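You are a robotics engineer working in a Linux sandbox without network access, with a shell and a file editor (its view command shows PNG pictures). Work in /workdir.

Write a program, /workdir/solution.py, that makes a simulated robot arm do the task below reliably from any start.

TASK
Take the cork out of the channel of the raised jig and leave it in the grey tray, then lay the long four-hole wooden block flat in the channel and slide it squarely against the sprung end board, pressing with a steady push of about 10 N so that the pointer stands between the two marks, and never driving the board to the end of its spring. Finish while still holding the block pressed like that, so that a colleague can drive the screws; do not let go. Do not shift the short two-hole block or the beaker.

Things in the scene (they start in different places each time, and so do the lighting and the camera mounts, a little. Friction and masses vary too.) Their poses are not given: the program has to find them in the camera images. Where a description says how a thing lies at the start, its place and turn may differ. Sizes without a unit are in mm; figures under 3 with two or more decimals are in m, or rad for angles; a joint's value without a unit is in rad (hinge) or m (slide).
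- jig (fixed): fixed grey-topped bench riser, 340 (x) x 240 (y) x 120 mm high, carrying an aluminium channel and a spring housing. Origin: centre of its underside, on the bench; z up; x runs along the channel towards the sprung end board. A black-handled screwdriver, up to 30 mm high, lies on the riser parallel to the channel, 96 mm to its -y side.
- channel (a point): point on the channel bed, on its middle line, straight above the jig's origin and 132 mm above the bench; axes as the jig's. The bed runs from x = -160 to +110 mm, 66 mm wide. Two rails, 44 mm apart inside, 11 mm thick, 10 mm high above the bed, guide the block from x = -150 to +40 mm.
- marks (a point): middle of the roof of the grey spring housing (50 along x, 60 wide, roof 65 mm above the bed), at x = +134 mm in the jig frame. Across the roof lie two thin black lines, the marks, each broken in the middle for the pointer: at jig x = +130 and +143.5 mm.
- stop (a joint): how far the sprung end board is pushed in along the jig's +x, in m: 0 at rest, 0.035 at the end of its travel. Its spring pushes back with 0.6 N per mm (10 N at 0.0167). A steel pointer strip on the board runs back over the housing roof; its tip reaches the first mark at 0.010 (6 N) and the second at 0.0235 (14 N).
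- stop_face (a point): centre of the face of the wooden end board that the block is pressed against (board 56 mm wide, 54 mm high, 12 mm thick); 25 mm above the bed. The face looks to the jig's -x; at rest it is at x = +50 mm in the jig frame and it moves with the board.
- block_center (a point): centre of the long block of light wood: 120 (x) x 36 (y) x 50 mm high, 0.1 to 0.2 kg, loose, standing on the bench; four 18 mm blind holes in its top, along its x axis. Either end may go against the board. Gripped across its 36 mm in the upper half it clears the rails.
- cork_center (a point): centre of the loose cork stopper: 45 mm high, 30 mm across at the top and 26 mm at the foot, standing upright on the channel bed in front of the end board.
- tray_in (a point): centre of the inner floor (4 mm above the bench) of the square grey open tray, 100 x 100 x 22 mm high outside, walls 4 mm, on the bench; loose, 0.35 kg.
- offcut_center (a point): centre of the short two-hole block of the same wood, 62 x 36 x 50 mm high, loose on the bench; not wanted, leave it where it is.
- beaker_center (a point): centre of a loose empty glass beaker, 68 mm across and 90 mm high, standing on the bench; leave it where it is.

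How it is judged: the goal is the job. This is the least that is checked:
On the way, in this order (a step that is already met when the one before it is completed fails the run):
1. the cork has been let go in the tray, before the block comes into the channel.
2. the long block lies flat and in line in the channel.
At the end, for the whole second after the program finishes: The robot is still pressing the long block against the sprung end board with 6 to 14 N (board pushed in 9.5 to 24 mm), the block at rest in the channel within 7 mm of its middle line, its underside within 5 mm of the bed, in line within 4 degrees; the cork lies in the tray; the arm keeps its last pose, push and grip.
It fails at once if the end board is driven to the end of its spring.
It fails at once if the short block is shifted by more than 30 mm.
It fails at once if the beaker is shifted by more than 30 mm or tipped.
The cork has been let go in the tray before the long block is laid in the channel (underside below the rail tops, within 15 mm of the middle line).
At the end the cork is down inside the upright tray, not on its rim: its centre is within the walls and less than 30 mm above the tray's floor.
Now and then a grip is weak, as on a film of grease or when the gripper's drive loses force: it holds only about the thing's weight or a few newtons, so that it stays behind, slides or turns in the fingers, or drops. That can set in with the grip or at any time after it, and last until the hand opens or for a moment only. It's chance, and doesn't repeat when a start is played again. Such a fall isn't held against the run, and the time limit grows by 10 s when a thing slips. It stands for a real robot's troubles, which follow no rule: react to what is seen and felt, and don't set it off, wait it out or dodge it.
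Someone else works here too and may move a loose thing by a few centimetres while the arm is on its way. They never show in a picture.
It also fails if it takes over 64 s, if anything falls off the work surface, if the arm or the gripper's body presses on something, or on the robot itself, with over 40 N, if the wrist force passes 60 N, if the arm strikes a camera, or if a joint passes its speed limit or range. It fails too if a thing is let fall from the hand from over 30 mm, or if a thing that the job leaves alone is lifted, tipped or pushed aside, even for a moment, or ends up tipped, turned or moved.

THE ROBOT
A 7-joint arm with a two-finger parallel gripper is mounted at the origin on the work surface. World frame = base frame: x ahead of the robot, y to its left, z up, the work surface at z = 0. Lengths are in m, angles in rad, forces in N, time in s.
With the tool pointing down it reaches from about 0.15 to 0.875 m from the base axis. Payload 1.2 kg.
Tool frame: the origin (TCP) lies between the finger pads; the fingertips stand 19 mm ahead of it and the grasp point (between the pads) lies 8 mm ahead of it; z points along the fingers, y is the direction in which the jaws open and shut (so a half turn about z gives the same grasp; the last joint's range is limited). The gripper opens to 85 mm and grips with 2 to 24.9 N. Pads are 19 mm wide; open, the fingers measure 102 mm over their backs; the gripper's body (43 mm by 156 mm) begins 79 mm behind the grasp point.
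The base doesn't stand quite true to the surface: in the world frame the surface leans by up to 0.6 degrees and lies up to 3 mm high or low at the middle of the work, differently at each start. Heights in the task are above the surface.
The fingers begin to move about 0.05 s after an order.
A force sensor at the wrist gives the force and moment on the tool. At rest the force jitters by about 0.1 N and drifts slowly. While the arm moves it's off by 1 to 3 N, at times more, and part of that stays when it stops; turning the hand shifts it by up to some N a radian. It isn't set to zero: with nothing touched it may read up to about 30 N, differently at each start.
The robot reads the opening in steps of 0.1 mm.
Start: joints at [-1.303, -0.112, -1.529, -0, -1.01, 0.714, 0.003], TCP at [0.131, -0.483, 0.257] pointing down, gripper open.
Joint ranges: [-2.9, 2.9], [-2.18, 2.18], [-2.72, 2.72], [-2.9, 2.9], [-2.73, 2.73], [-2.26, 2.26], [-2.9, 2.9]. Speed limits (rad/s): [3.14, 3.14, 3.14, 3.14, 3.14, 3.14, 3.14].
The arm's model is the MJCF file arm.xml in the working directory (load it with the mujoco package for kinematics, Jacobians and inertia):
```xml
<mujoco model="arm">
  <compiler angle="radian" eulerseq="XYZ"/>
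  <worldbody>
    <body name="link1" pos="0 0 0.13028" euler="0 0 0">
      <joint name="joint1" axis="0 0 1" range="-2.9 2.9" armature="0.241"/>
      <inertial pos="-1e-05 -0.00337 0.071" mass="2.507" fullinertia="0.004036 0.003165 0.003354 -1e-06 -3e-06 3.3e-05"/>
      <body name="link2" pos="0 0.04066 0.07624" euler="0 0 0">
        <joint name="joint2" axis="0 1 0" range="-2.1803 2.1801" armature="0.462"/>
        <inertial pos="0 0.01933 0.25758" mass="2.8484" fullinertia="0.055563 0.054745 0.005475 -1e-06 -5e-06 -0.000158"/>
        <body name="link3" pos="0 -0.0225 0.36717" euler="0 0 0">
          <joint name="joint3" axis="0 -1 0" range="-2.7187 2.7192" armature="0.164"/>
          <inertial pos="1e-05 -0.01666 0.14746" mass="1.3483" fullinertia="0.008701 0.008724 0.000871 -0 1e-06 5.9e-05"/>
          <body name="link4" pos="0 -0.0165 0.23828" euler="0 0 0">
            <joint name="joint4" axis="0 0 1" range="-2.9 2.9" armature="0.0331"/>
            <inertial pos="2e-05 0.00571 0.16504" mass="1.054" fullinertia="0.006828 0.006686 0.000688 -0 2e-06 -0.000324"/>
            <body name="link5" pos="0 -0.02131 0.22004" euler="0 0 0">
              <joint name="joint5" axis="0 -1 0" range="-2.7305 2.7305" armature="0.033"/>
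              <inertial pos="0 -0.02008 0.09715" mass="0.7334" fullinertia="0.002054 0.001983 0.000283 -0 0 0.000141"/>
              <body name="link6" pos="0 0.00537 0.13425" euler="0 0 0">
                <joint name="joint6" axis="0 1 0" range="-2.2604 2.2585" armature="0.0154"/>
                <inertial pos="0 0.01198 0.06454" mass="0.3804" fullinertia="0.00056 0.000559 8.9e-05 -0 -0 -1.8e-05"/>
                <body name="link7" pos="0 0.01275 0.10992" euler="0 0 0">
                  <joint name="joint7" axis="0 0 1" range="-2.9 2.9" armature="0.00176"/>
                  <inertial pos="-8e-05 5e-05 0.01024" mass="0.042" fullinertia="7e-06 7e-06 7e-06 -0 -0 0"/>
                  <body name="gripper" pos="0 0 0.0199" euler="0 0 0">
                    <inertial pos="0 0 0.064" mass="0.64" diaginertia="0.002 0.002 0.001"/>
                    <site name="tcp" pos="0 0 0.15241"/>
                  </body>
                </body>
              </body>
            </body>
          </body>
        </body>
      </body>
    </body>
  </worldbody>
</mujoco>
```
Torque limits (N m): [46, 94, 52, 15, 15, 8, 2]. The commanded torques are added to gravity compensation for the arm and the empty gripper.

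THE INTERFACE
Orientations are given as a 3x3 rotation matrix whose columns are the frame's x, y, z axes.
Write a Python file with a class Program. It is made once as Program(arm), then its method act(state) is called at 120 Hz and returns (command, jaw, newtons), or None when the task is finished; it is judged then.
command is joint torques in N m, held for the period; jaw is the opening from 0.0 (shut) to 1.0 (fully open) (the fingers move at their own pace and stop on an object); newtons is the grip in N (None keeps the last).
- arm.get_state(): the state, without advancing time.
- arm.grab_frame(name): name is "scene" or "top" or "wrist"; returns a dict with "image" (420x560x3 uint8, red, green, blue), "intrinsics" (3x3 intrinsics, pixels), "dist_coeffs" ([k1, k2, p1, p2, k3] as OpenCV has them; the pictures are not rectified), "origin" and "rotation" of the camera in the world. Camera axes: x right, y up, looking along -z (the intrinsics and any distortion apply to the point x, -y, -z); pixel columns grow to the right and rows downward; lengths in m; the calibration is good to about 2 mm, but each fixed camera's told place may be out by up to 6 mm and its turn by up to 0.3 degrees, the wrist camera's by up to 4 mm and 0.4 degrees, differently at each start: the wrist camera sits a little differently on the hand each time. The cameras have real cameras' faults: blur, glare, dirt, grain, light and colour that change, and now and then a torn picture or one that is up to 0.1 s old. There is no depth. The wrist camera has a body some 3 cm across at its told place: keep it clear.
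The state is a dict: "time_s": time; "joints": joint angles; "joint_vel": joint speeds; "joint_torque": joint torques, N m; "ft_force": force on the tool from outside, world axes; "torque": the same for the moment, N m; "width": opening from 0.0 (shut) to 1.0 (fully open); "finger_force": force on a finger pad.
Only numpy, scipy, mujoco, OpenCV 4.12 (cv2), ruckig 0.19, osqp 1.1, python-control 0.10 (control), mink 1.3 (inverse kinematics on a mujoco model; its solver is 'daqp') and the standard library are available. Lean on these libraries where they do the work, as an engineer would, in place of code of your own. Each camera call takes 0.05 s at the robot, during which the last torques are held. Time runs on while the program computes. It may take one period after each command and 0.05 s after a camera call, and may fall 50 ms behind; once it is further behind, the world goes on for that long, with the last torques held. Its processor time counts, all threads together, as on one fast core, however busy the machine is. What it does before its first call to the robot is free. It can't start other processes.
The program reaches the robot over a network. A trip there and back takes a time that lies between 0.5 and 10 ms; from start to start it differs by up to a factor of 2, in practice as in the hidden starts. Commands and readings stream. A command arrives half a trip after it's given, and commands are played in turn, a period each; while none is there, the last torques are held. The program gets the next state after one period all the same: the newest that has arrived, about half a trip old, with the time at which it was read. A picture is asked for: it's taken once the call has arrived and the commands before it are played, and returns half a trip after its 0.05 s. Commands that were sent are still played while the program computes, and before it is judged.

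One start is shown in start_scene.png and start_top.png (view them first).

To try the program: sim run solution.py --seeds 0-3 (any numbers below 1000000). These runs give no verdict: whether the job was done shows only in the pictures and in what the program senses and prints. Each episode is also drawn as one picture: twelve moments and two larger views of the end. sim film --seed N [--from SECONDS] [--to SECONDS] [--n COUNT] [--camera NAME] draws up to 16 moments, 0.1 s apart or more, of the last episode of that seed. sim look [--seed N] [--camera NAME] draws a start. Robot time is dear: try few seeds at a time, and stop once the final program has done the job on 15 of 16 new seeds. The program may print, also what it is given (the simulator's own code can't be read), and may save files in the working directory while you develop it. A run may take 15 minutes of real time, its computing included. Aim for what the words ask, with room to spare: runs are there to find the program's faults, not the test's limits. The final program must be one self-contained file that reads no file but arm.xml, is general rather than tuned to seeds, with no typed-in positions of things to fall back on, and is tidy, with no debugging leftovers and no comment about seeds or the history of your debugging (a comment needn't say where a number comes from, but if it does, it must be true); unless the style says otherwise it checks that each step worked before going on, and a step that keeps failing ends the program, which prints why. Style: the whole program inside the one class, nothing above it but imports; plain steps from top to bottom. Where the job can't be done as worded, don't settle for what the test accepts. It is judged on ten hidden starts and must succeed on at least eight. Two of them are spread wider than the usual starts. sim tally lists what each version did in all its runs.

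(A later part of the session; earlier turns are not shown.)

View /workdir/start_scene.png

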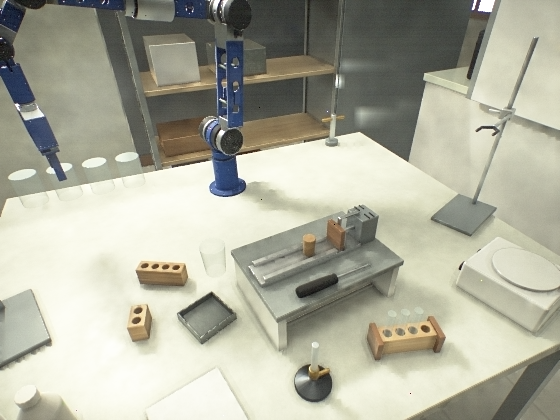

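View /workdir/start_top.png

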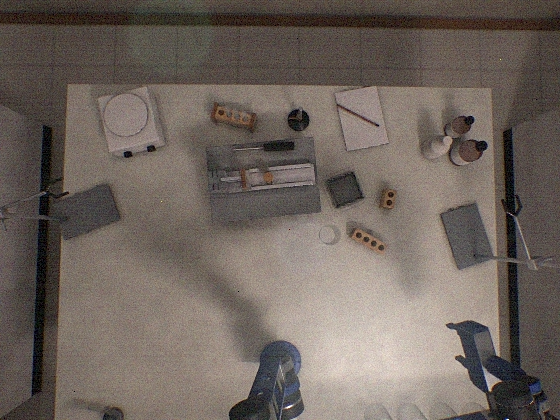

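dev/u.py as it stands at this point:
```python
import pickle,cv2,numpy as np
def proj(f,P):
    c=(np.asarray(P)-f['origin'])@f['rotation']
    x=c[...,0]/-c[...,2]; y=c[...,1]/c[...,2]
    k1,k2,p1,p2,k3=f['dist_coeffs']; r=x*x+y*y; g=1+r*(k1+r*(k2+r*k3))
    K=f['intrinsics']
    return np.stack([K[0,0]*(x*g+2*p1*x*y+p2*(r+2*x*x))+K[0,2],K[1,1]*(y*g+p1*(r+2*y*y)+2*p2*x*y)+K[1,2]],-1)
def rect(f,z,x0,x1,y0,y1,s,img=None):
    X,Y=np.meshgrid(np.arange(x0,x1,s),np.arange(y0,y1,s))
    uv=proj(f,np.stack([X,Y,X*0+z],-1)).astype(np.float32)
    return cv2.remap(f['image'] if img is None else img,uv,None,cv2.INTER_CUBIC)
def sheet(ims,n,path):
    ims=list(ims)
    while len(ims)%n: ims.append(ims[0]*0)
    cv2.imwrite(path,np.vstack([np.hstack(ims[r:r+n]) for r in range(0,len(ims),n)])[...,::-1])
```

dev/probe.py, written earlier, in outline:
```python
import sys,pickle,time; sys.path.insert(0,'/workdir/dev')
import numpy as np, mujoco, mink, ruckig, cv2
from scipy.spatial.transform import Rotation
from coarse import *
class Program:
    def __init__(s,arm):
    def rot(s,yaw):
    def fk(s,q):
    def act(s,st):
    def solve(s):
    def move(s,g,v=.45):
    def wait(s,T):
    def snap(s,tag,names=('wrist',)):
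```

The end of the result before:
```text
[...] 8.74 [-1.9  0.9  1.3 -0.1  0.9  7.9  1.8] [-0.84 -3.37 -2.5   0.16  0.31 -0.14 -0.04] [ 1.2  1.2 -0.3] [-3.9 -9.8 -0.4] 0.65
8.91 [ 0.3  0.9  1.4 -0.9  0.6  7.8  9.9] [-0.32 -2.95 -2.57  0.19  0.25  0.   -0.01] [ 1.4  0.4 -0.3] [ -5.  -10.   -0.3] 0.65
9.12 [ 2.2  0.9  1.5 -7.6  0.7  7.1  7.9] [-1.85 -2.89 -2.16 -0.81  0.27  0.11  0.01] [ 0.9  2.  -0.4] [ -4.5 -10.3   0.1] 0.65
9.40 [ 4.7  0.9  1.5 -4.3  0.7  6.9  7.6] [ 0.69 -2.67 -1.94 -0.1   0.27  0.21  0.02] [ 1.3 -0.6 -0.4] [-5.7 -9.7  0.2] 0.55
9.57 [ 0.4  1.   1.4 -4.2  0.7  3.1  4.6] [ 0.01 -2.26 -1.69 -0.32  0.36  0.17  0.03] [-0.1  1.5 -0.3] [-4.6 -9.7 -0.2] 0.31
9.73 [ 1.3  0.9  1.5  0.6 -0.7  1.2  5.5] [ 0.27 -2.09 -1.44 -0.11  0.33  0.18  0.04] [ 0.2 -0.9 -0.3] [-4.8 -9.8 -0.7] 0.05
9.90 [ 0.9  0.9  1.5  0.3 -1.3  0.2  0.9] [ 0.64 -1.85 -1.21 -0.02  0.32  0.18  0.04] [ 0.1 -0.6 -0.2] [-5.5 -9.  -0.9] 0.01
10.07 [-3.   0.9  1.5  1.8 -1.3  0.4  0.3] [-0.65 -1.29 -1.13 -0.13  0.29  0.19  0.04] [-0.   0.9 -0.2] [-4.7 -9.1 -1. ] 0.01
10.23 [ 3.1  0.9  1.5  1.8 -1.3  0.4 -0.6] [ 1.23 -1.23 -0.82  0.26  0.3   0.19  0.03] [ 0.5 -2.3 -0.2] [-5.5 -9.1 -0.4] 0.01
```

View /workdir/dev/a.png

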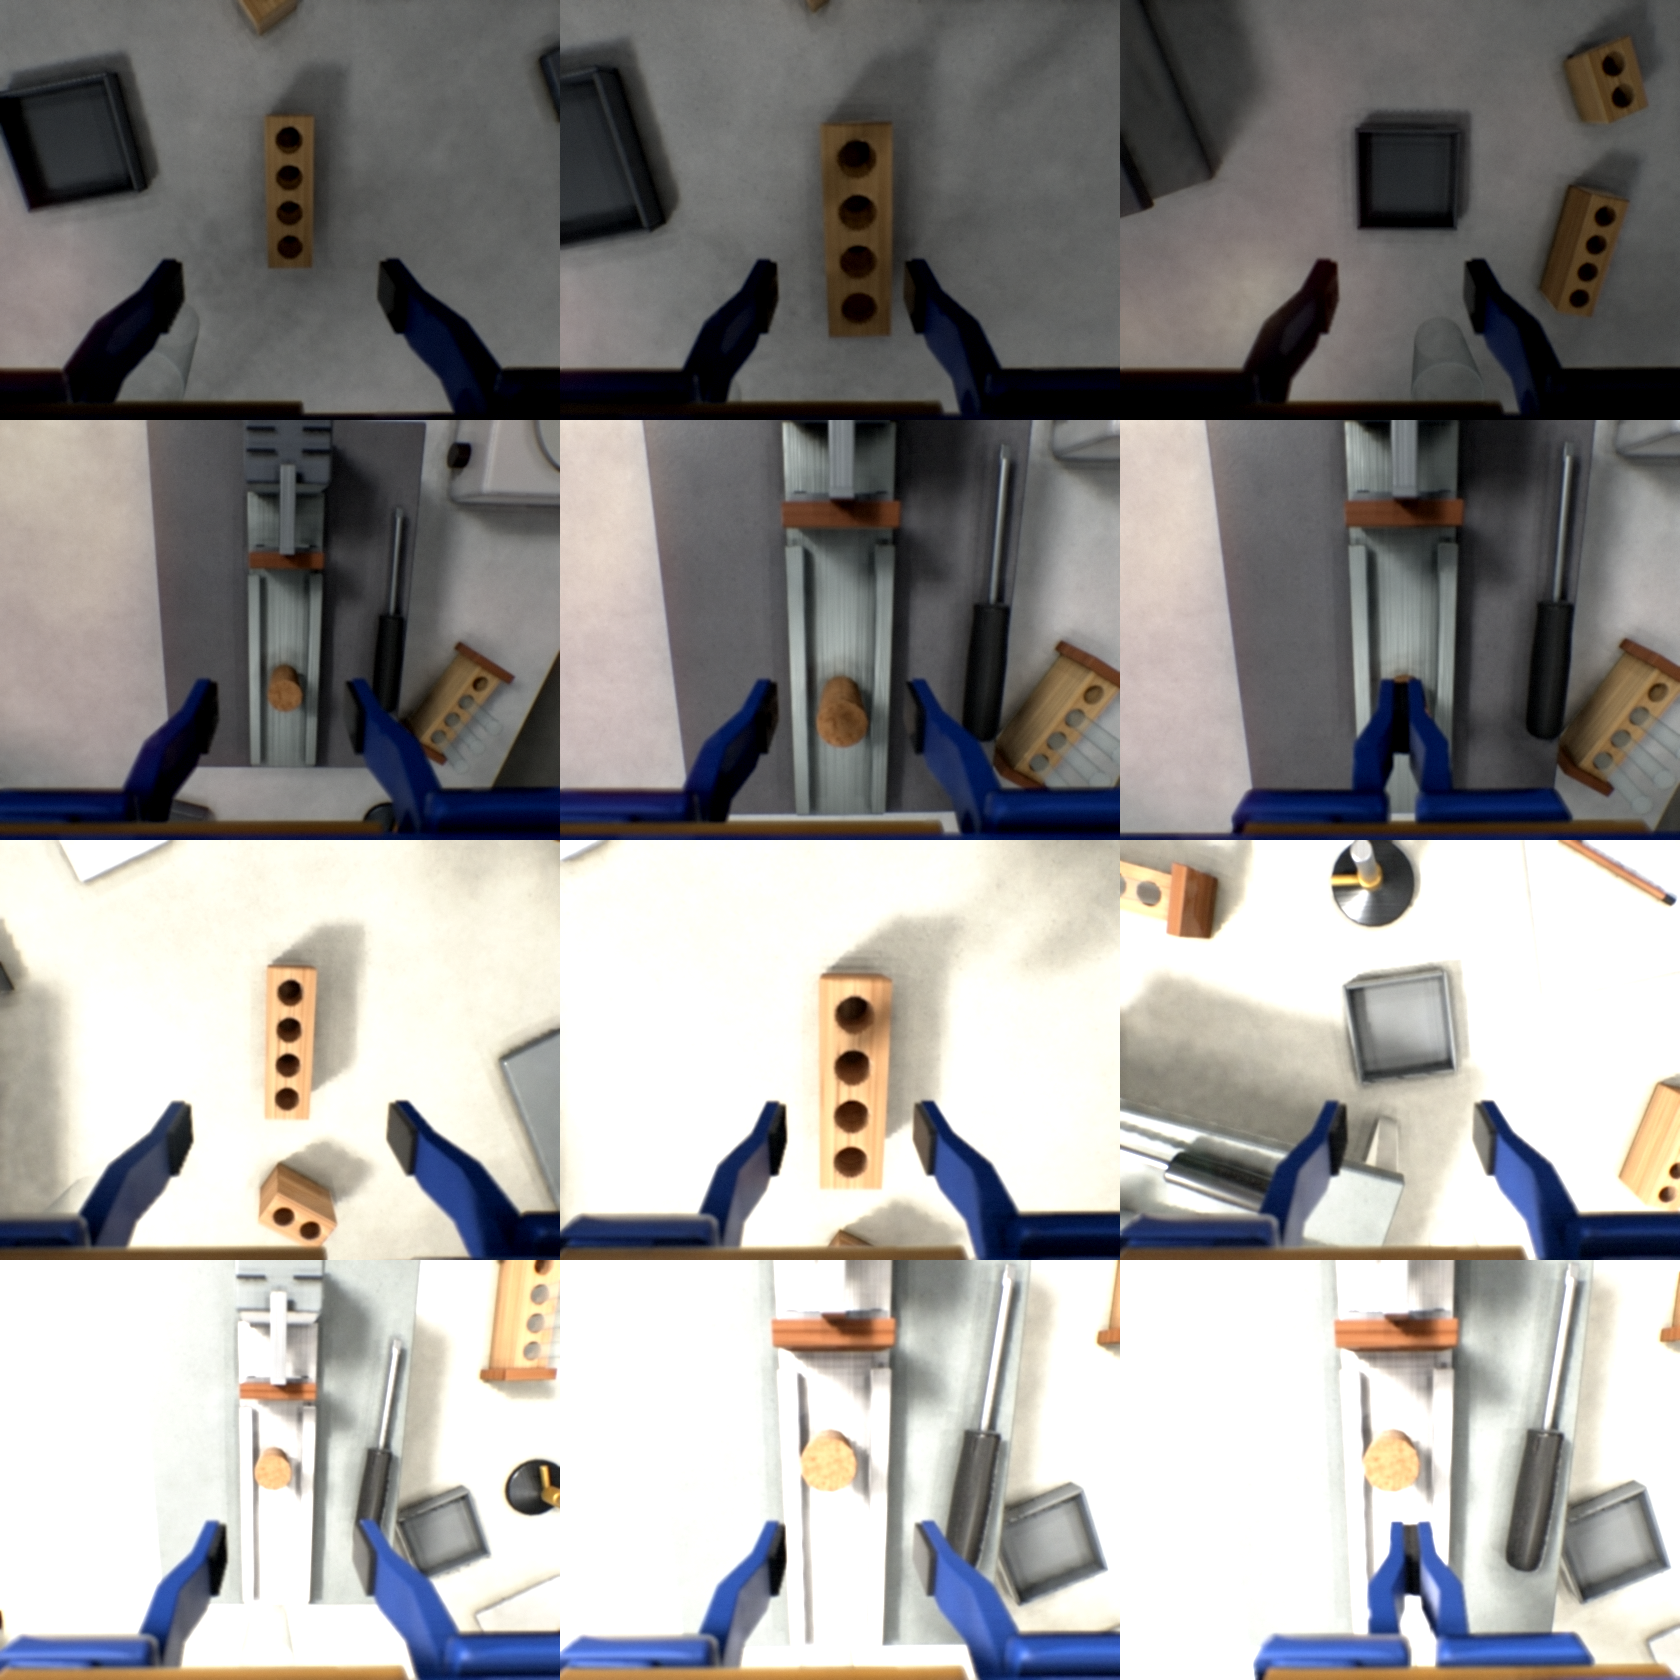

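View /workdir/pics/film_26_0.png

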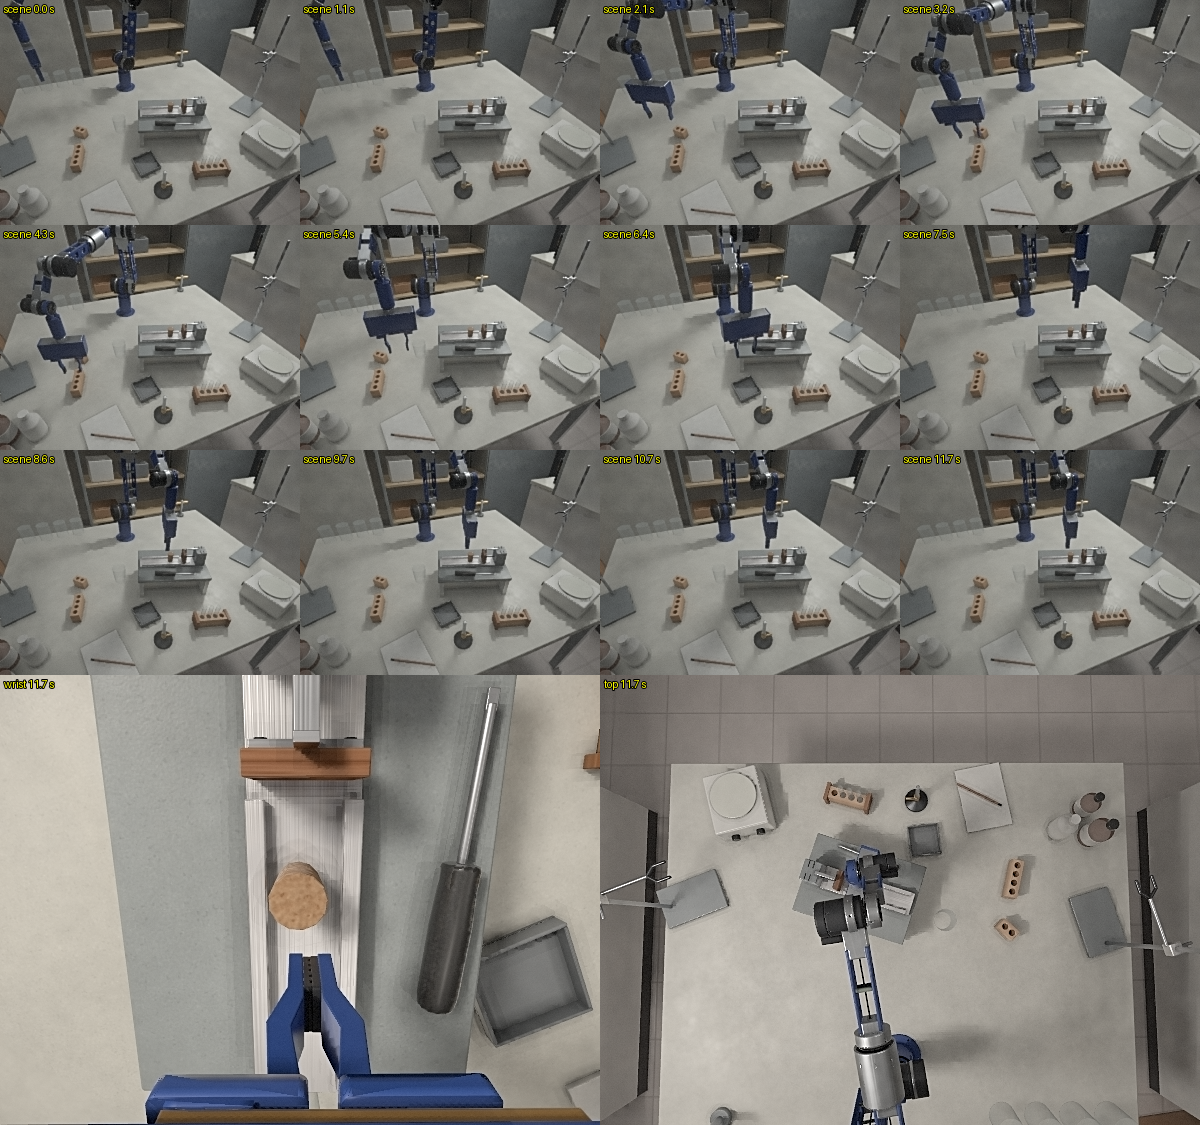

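```bash
cd /workdir; python - <<'E'
import sys,glob; sys.path.insert(0,'dev')
from u import *
import matplotlib; matplotlib.use('Agg'); import matplotlib.pyplot as P
fig,ax=P.subplots(2,7,figsize=(21,8))
for k,p in enumerate(sorted(glob.glob('data/p_*'))):
    log,fr,found=pickle.load(open(p,'rb')); L=np.array(log)
    for j in range(7):
        v=L[:,22+j];t=L[:,15+j]; ax[k,j].plot(v[2:],t[:-2],'.',ms=2); ax[k,j].grid()
        m=abs(v)>.04
        print(k,j,np.linalg.lstsq(np.c_[np.sign(v),v,v*0+1][m],t[m],rcond=None)[0].round(3))
P.tight_layout();P.savefig('dev/a.png',dpi=80)
ims=[]
for k,p in enumerate(sorted(glob.glob('data/p_*'))):
    log,fr,found=pickle.load(open(p,'rb'))
    f=fr[0]; im=cv2.resize(f['image'][240:400,100:480],None,fx=4,fy=4,interpolation=cv2.INTER_CUBIC); im=(255*(im/255)**(.5 if k==0 else 1)).astype(np.uint8)
    p0,R=f['tool'];w=f['jaw']*.0425
    for sg in(-1,1):
      for x in(-.0095,.0095):
        for z in(.019,-.003):
          for y in (w,w+.0085):
            u=(proj(f,p0+R@[x,sg*y,z])-[100,240]+.5)*4; cv2.circle(im,tuple(int(a) for a in u),3,(255,0,0),-1)
    ims.append(im)
sheet(ims,1,'dev/b.png')
E
```

View /workdir/dev/a.png

View /workdir/dev/b.png

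```text
0 0 [0.953 0.892 0.094]
0 1 [3.563 1.045 0.012]
0 2 [ 2.787  1.085 -0.019]
0 3 [ 0.453 -5.794  0.041]
0 4 [ 0.342  0.845 -0.017]
0 5 [0.177 0.702 0.001]
0 6 [0.033 0.226 0.001]
1 0 [1.018 0.642 0.161]
1 1 [3.838 1.335 0.03 ]
1 2 [2.835 0.893 0.028]
1 3 [0.098 0.943 0.023]
1 4 [0.314 0.979 0.004]
1 5 [0.193 0.668 0.002]
1 6 [0.033 0.226 0.001]
```

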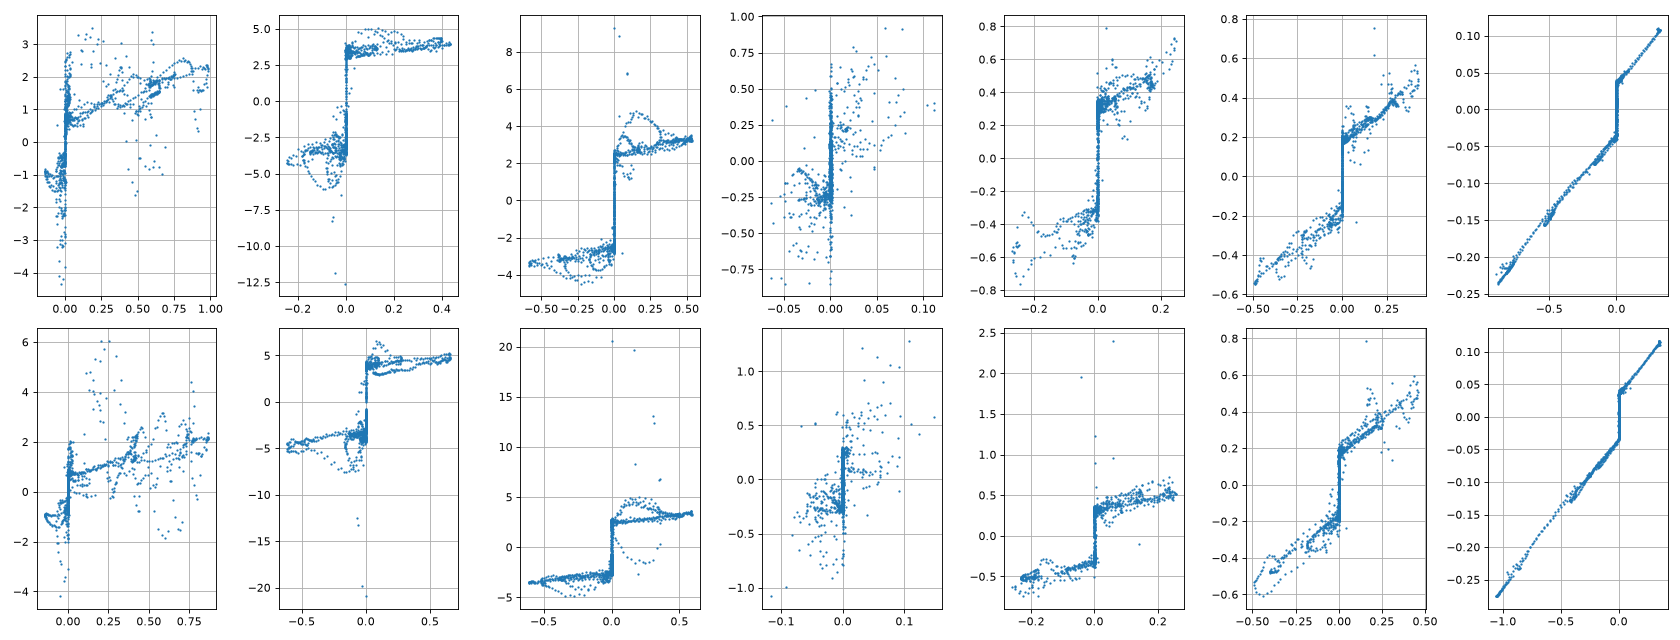

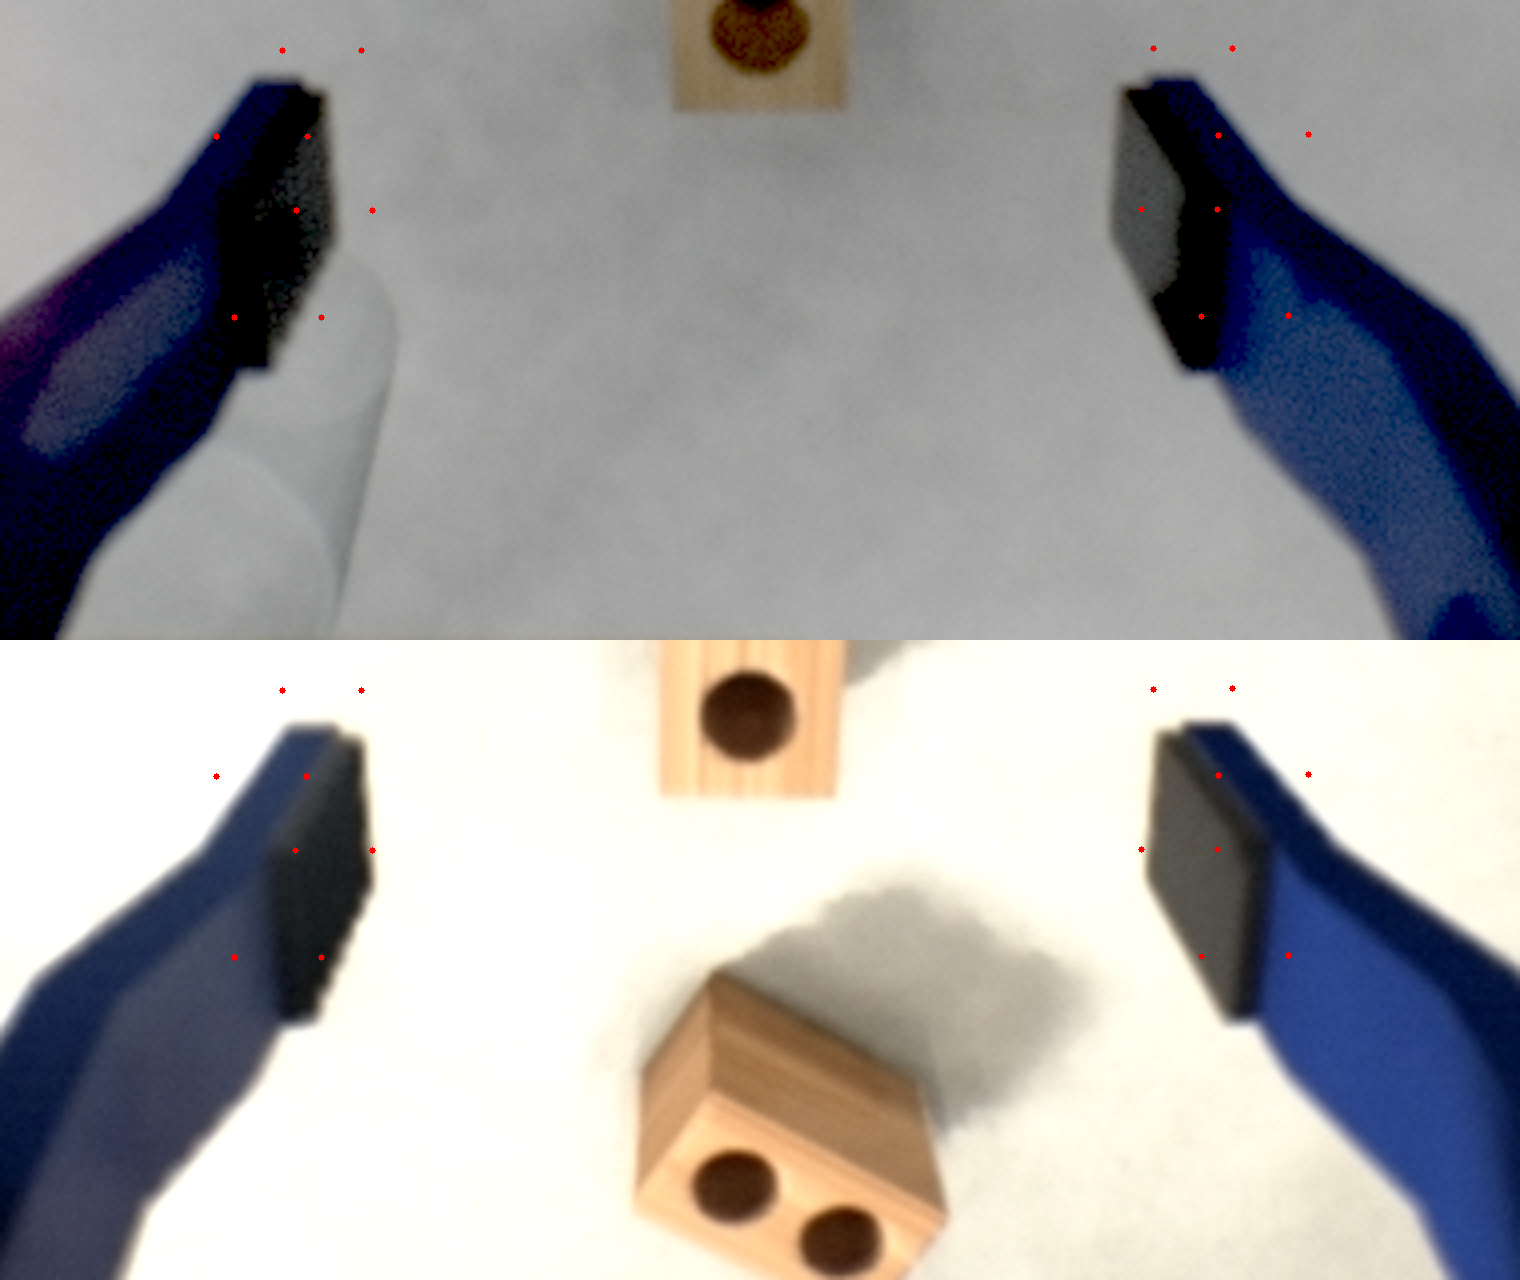

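```bash
cd /workdir; cat > dev/plot.py <<'E'
import sys,glob; sys.path.insert(0,'dev')
from u import *
import matplotlib; matplotlib.use('Agg'); import matplotlib.pyplot as P
fig,ax=P.subplots(7,2,figsize=(22,14))
log,fr,found=pickle.load(open(sorted(glob.glob('data/p_*'))[-1],'rb')); L=np.array(log)
for j in range(7):
    ax[j,0].plot(L[:,0],L[:,8+j],L[:,0],L[:,22+j]);ax[j,1].plot(L[:,0],L[:,1+j]*1000);ax[j,1].grid()
P.tight_layout();P.savefig('dev/a.png',dpi=80)
E
python dev/plot.py
```

View /workdir/dev/a.png

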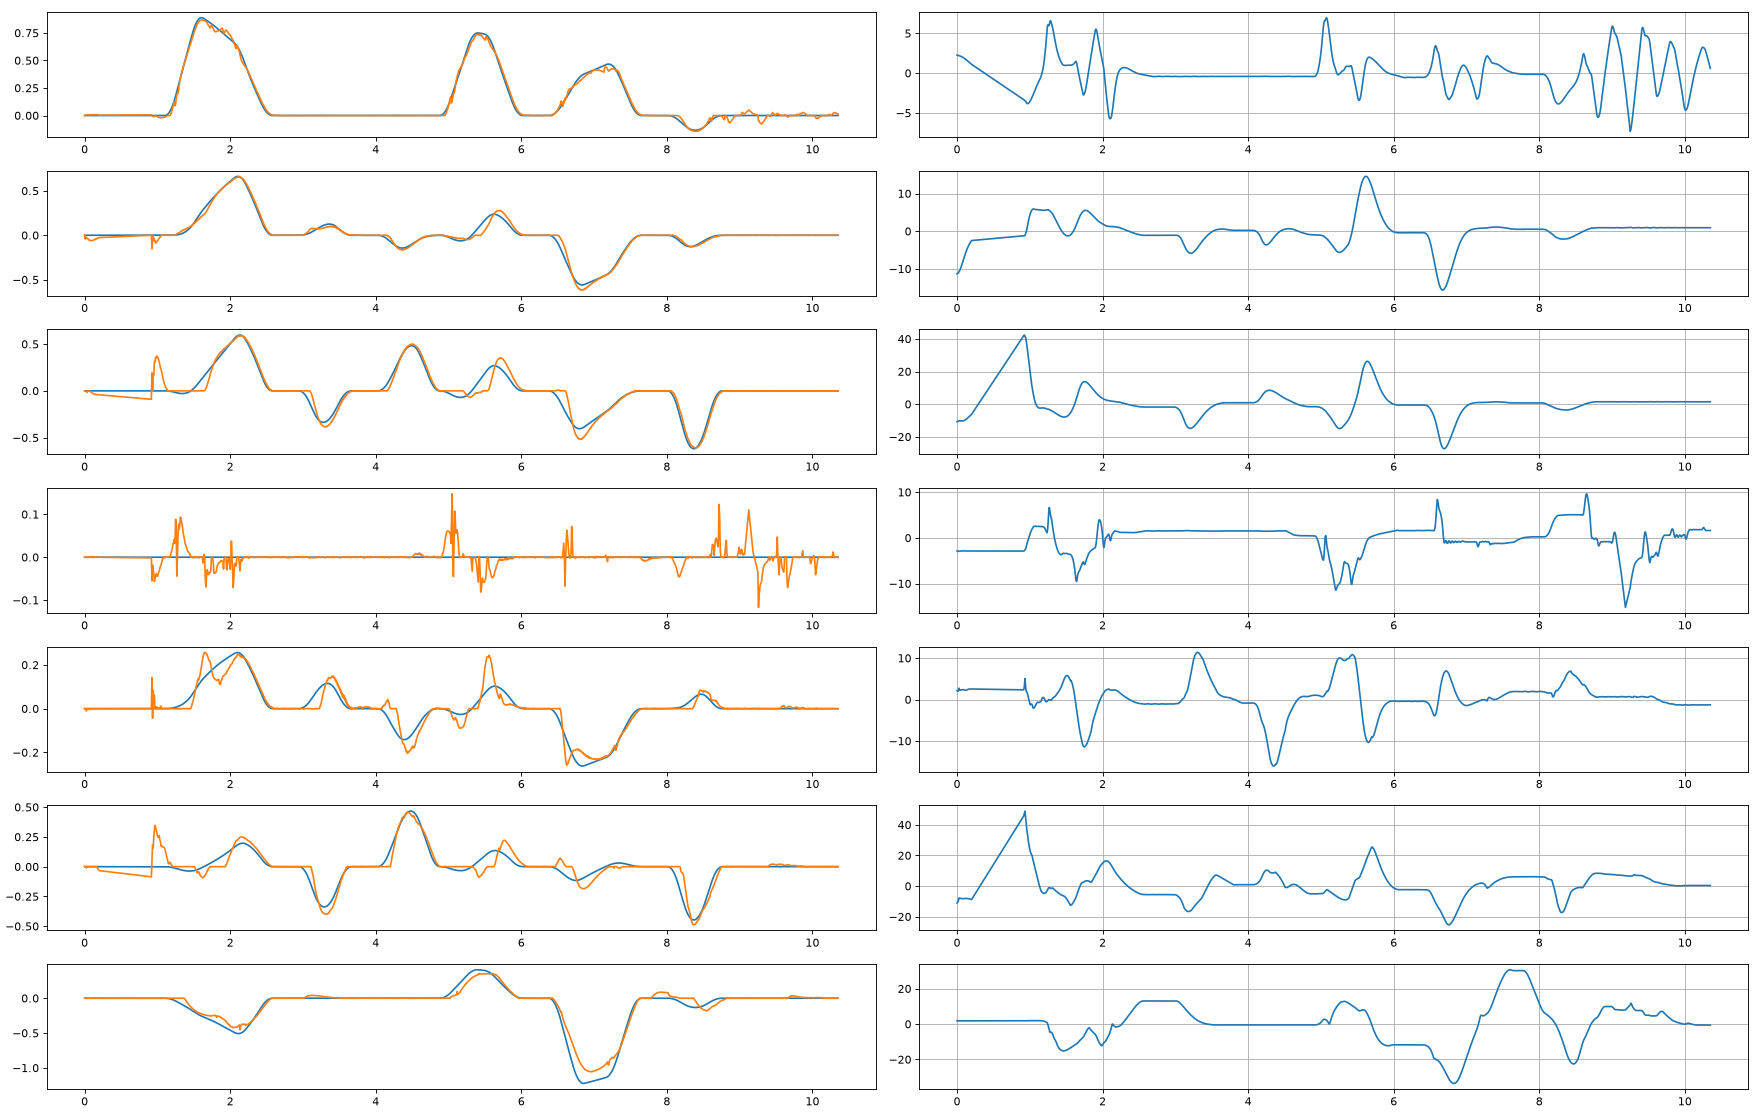

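```bash
cd /workdir; python - <<'E'
import sys,glob; sys.path.insert(0,'dev')
from u import *
import matplotlib; matplotlib.use('Agg'); import matplotlib.pyplot as P
fig,ax=P.subplots(4,2,figsize=(22,12))
log,fr,found=pickle.load(open(sorted(glob.glob('data/p_*'))[-1],'rb')); L=np.array(log); L=L[L[:,0]>8.5]
for k,j in enumerate((0,3)):
    ax[0,k].plot(L[:,0],-L[:,1+j]*1000,'.-');ax[1,k].plot(L[:,0],L[:,22+j],'.-',L[:,0],-np.gradient(L[:,1+j],L[:,0]));ax[2,k].plot(L[:,0],L[:,15+j],'.-')
ax[3,0].plot(L[:,0],L[:,36:39]-L[0,36:39])
for a in ax.flat:a.grid()
P.tight_layout();P.savefig('dev/a.png',dpi=80)
E
```

View /workdir/dev/a.png

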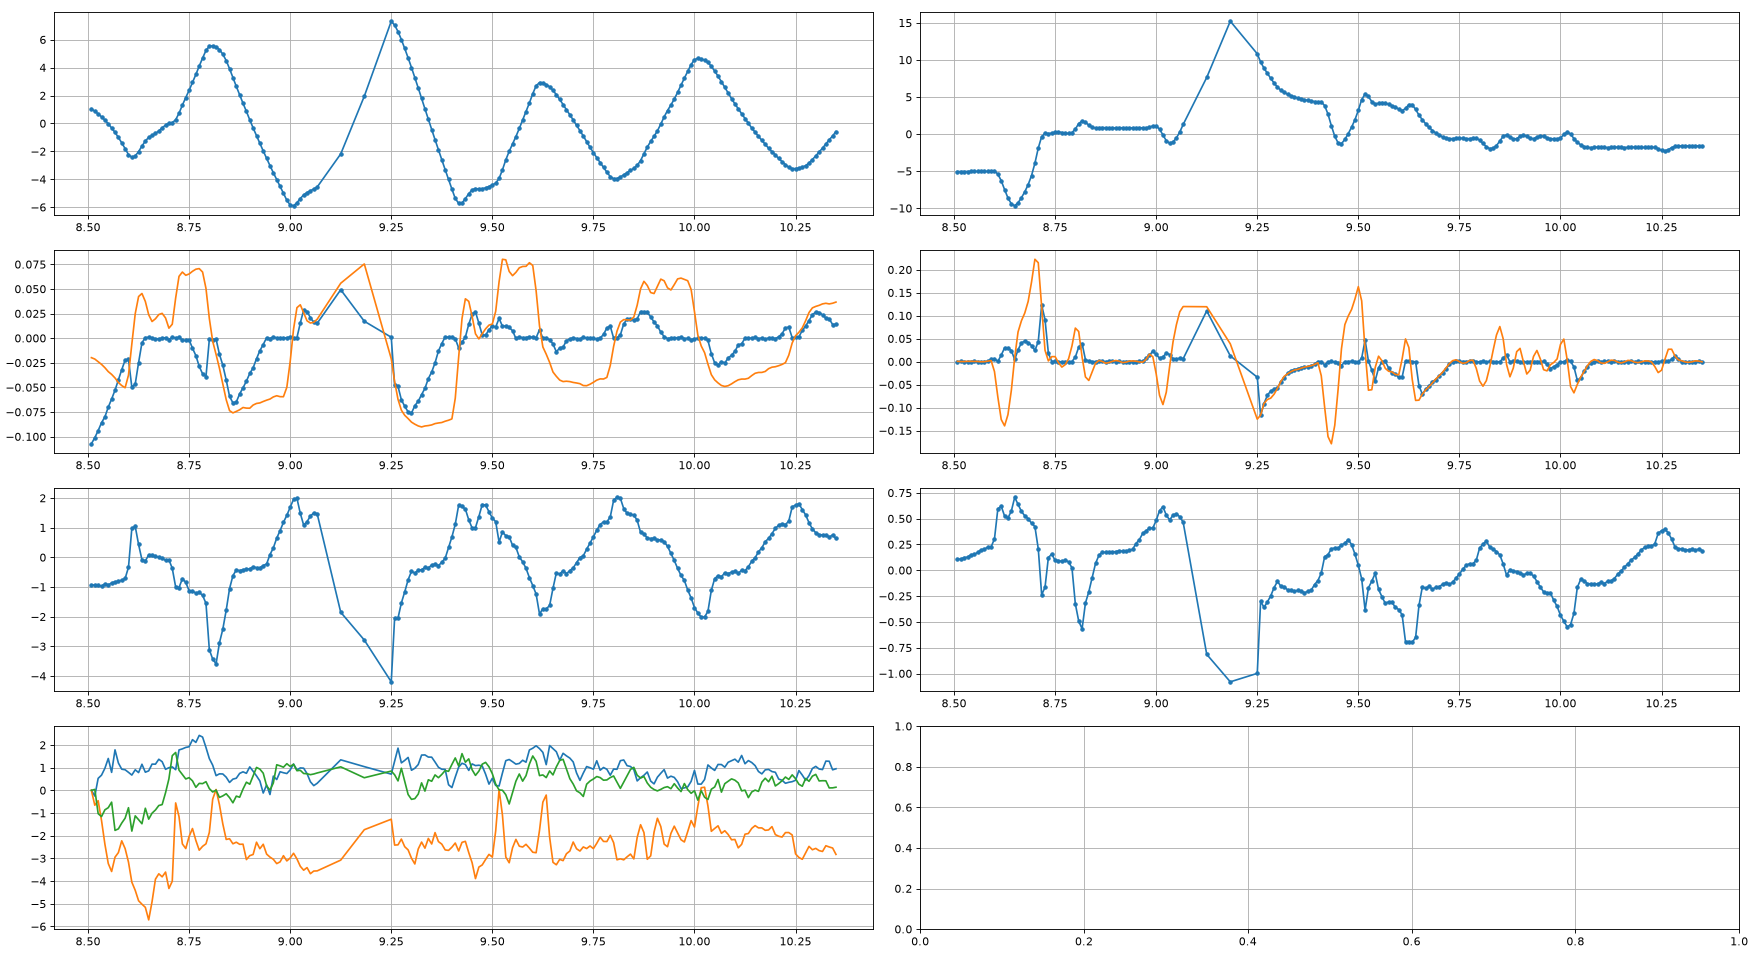

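```bash
cd /workdir; cat > dev/loc.py <<'E'
import re,numpy as np,mujoco,sys
sys.path.insert(0,'dev')
from probe import Program as Base
FC=np.array([.65,3.3,2.5,.2,.3,.17,.033]);FV=np.array([1.3,1.3,1.2,.7,.9,.7,.226]);B=[.004,.003,.003,.003,.003,.003,.002]
def plant(fs):
    x=open('arm.xml').read();k=[0]
    def r(m):
        j=k[0];k[0]+=1;ax=re.search('axis="[^"]*"',m[0])[0]
        return m[0][:-2]+f' frictionloss="{FC[j]*fs}" damping="{FV[j]}" solimpfriction="0.999 0.9999 0.001" solreffriction="0.002 1"/><joint {ax} range="-{B[j]} {B[j]}" armature="0.0005" damping="{[1.5,1,1,.1,.1,.05,.01][j]}" solreflimit="0.008 0.6"/>'
    m=mujoco.MjModel.from_xml_string(re.sub('<joint [^>]*/>',r,x));m.opt.timestep=1/1200;m.opt.integrator=3;return m
class P(Base):
    def act(s,st):
        s.st=st;c=s.c
        if s.goal is None:
            p,R=s.fk(st['joints']); s.goal=np.r_[p,np.arctan2(-R[1,0],-R[0,0])]; s.post.set_target(st['joints']); s.ik.update(st['joints']);s.ql=st['joints'];s.vl=np.zeros(7)
            for _ in range(10): s.solve()
        try: next(s.steps)
        except StopIteration: return None
        v=s.solve(); a=(v-s.v)/s.DT; s.v=v
        d=s.data; d.qpos[:]=s.ik.q; d.qvel[:]=v; s.model.opt.gravity[:]=0; mujoco.mj_forward(s.model,d)
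        M=np.zeros((7,7)); mujoco.mj_fullM(s.model,d,M)
        vl=(st['joints']-s.ql)/s.DT;s.ql=st['joints']
        e=s.ik.q-v*s.DT*2-st['joints']; ev=v-a*s.DT*1.5-(st['joint_vel']*(1-c['mix'])+c['mix']*vl)
        w=c['w']
        K=M*w*w+np.diag([0,0,0,8,8,6,1.5]); D=M*c['z']*w+np.diag([0,0,0,.2,.2,.15,.03])
        s.I+=c['ki']*K@(e-np.clip(e,-c['db'],c['db']))*s.DT
        fr=c['ff']*FC*np.clip(v/.01+e/np.array(c['e0']),-1,1)+FV*v*(c['ff']>0)
        tau=M@a+d.qfrc_bias+K@e+D@ev+s.I+fr
        p,R=s.fk(st['joints']); J=np.zeros((3,7));Jr=J.copy(); mujoco.mj_comPos(s.model,d);mujoco.mj_jacSite(s.model,d,J,Jr,0)
        s.log.append(np.r_[J@e*1000,Jr@e*57.3,s.ph,np.linalg.norm(J@vl)*1000])
        return tau
    def run(s):
        for g,v in [([.5,-.3,.2,0],.45),([.5,-.3,.08,0],.2),([.5,-.3,.04,0],.08),([.5,-.3,.25,0],.3),([.55,.15,.25,1.4],.45),([.55,.15,.17,1.4],.06),([.56,.2,.17,1.4],.04),([.35,.25,.33,1.8],.45),([.68,-.05,.1,0],.45)]:
            s.ph=0 if v>.1 else 1; yield from s.move(g,v); s.ph=3; yield from s.wait(.2); s.ph=2; yield from s.wait(.6)
def test(c,delay,fs):
    m=plant(fs);d=mujoco.MjData(m);g=mujoco.MjData(m);d.qpos[::2]=[-1.303,-.112,-1.529,0,-1.01,.714,0]
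    p=P(None);p.c=c;Q=[np.zeros(7)]*delay
    while True:
        t=p.act({'joints':d.qpos[::2]+d.qpos[1::2]+np.random.randn(7)*2e-5,'joint_vel':d.qvel[::2]+np.random.randn(7)*1e-3})
        if t is None:break
        Q+=[t]*10
        g.qpos[:]=d.qpos;mujoco.mj_forward(m,g)
        for _ in range(10): d.qfrc_applied[::2]=Q.pop(0)+g.qfrc_bias[::2];mujoco.mj_step(m,d)
    L=np.array(p.log)[30:];n=np.linalg.norm(L[:,:3],axis=1);r=np.linalg.norm(L[:,3:6],axis=1)
    return ' | '.join(f'{n[L[:,6]==k].max():.1f} {n[L[:,6]==k].mean():.2f} r{r[L[:,6]==k].max():.2f}' for k in range(3))+f' v{L[L[:,6]==2,7].mean():.1f}'
if __name__=='__main__':
  base=dict(w=22,z=1.6,mix=0,ki=5,db=0,ff=0,e0=1e9)
  E=[.006,.002,.002,.006,.003,.003,.004]
  for u in [{},dict(mix=.5),dict(ki=0,ff=.85,e0=E),dict(ki=0,ff=.85,e0=E,mix=.5),dict(ki=0,ff=.85,e0=E,mix=1),dict(ki=0,ff=.85,e0=E,mix=.5,w=18),dict(ki=0,ff=.85,e0=E,mix=.7,w=18,z=2),dict(ki=3,db=.002,ff=.85,e0=E,mix=.6,w=20)]:
    print(u)
    for dl,fs in[(5,1),(16,1.2),(16,.8)]: print('   ',test({**base,**u},dl,fs))
E
python dev/loc.py
```

```text
{}
    7.2 2.84 r2.81 | 6.3 2.34 r1.28 | 5.3 1.53 r2.18 v20.3
    83.6 11.06 r9.78 | 27.4 13.04 r3.71 | 7222.4 255.23 r1104.30 v18361.3
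    124.4 11.72 r11.71 | 33.8 12.93 r4.88 | 1307895.8 3792.10 r195411.00 v782775.8
{'mix': 0.5}
    6.6 2.28 r2.80 | 4.0 1.46 r0.93 | 3.1 0.95 r2.24 v10.3
    7.3 2.67 r2.87 | 4.8 2.01 r1.14 | 3.3 1.17 r2.36 v14.5
    5.2 2.06 r2.82 | 4.4 1.82 r1.00 | 3.4 1.09 r2.00 v15.7
{'ki': 0, 'ff': 0.85, 'e0': [0.006, 0.002, 0.002, 0.006, 0.003, 0.003, 0.004]}
    5.7 1.38 r0.64 | 3.7 1.46 r0.52 | 3.4 1.18 r0.37 v10.8
    122.1 4.93 r13.41 | 19.6 6.92 r1.60 | 9043.9 270.77 r1053.37 v11732.4
    130.7 14.60 r13.13 | 39.0 14.84 r4.75 | 28243.6 328.78 r6658.47 v36142.1
{'ki': 0, 'ff': 0.85, 'e0': [0.006, 0.002, 0.002, 0.006, 0.003, 0.003, 0.004], 'mix': 0.5}
    2.9 0.94 r0.36 | 2.0 1.00 r0.31 | 2.1 1.03 r0.31 v7.0
    4.2 1.44 r0.55 | 2.5 1.47 r0.65 | 2.5 1.43 r0.40 v9.1
    3.4 0.76 r0.44 | 2.3 0.86 r0.34 | 2.4 0.78 r0.29 v12.1
{'ki': 0, 'ff': 0.85, 'e0': [0.006, 0.002, 0.002, 0.006, 0.003, 0.003, 0.004], 'mix': 1}
    2.1 0.73 r0.39 | 2.0 0.91 r0.40 | 2.1 0.92 r0.33 v15.9
    3.3 1.88 r0.69 | 3.0 1.85 r0.60 | 3.0 1.88 r0.46 v66.8
    3.0 1.50 r0.50 | 2.8 1.54 r0.43 | 2.9 1.64 r0.46 v75.9
{'ki': 0, 'ff': 0.85, 'e0': [0.006, 0.002, 0.002, 0.006, 0.003, 0.003, 0.004], 'mix': 0.5, 'w': 18}
    3.1 1.11 r0.45 | 2.2 1.03 r0.37 | 2.2 1.21 r0.32 v5.2
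    3.4 1.79 r0.59 | 3.0 1.85 r0.65 | 2.5 1.94 r0.49 v4.4
    4.0 0.83 r0.47 | 1.9 0.73 r0.29 | 1.8 0.64 r0.24 v5.2
{'ki': 0, 'ff': 0.85, 'e0': [0.006, 0.002, 0.002, 0.006, 0.003, 0.003, 0.004], 'mix': 0.7, 'w': 18, 'z': 2}
    2.1 0.92 r0.39 | 2.0 0.89 r0.35 | 1.9 1.12 r0.32 v4.3
    3.0 1.63 r0.57 | 3.0 1.71 r0.60 | 2.4 1.96 r0.43 v4.8
    2.7 0.64 r0.38 | 1.6 0.54 r0.20 | 1.5 0.56 r0.15 v4.5
{'ki': 3, 'db': 0.002, 'ff': 0.85, 'e0': [0.006, 0.002, 0.002, 0.006, 0.003, 0.003, 0.004], 'mix': 0.6, 'w': 20}
    2.5 0.94 r0.40 | 2.2 1.01 r0.40 | 1.8 1.05 r0.29 v4.9
    3.2 1.57 r0.59 | 2.5 1.27 r0.66 | 2.6 1.17 r0.32 v6.3
    3.4 0.80 r0.43 | 1.8 0.66 r0.26 | 2.0 0.69 r0.24 v8.4
WARNING: Nan, Inf or huge value in QACC at DOF 1. The simulation is unstable. Time = 17.9892.

WARNING: Nan, Inf or huge value in QACC at DOF 1. The simulation is unstable. Time = 17.8425.

WARNING: Nan, Inf or huge value in QACC at DOF 9. The simulation is unstable. Time = 17.7667.
```

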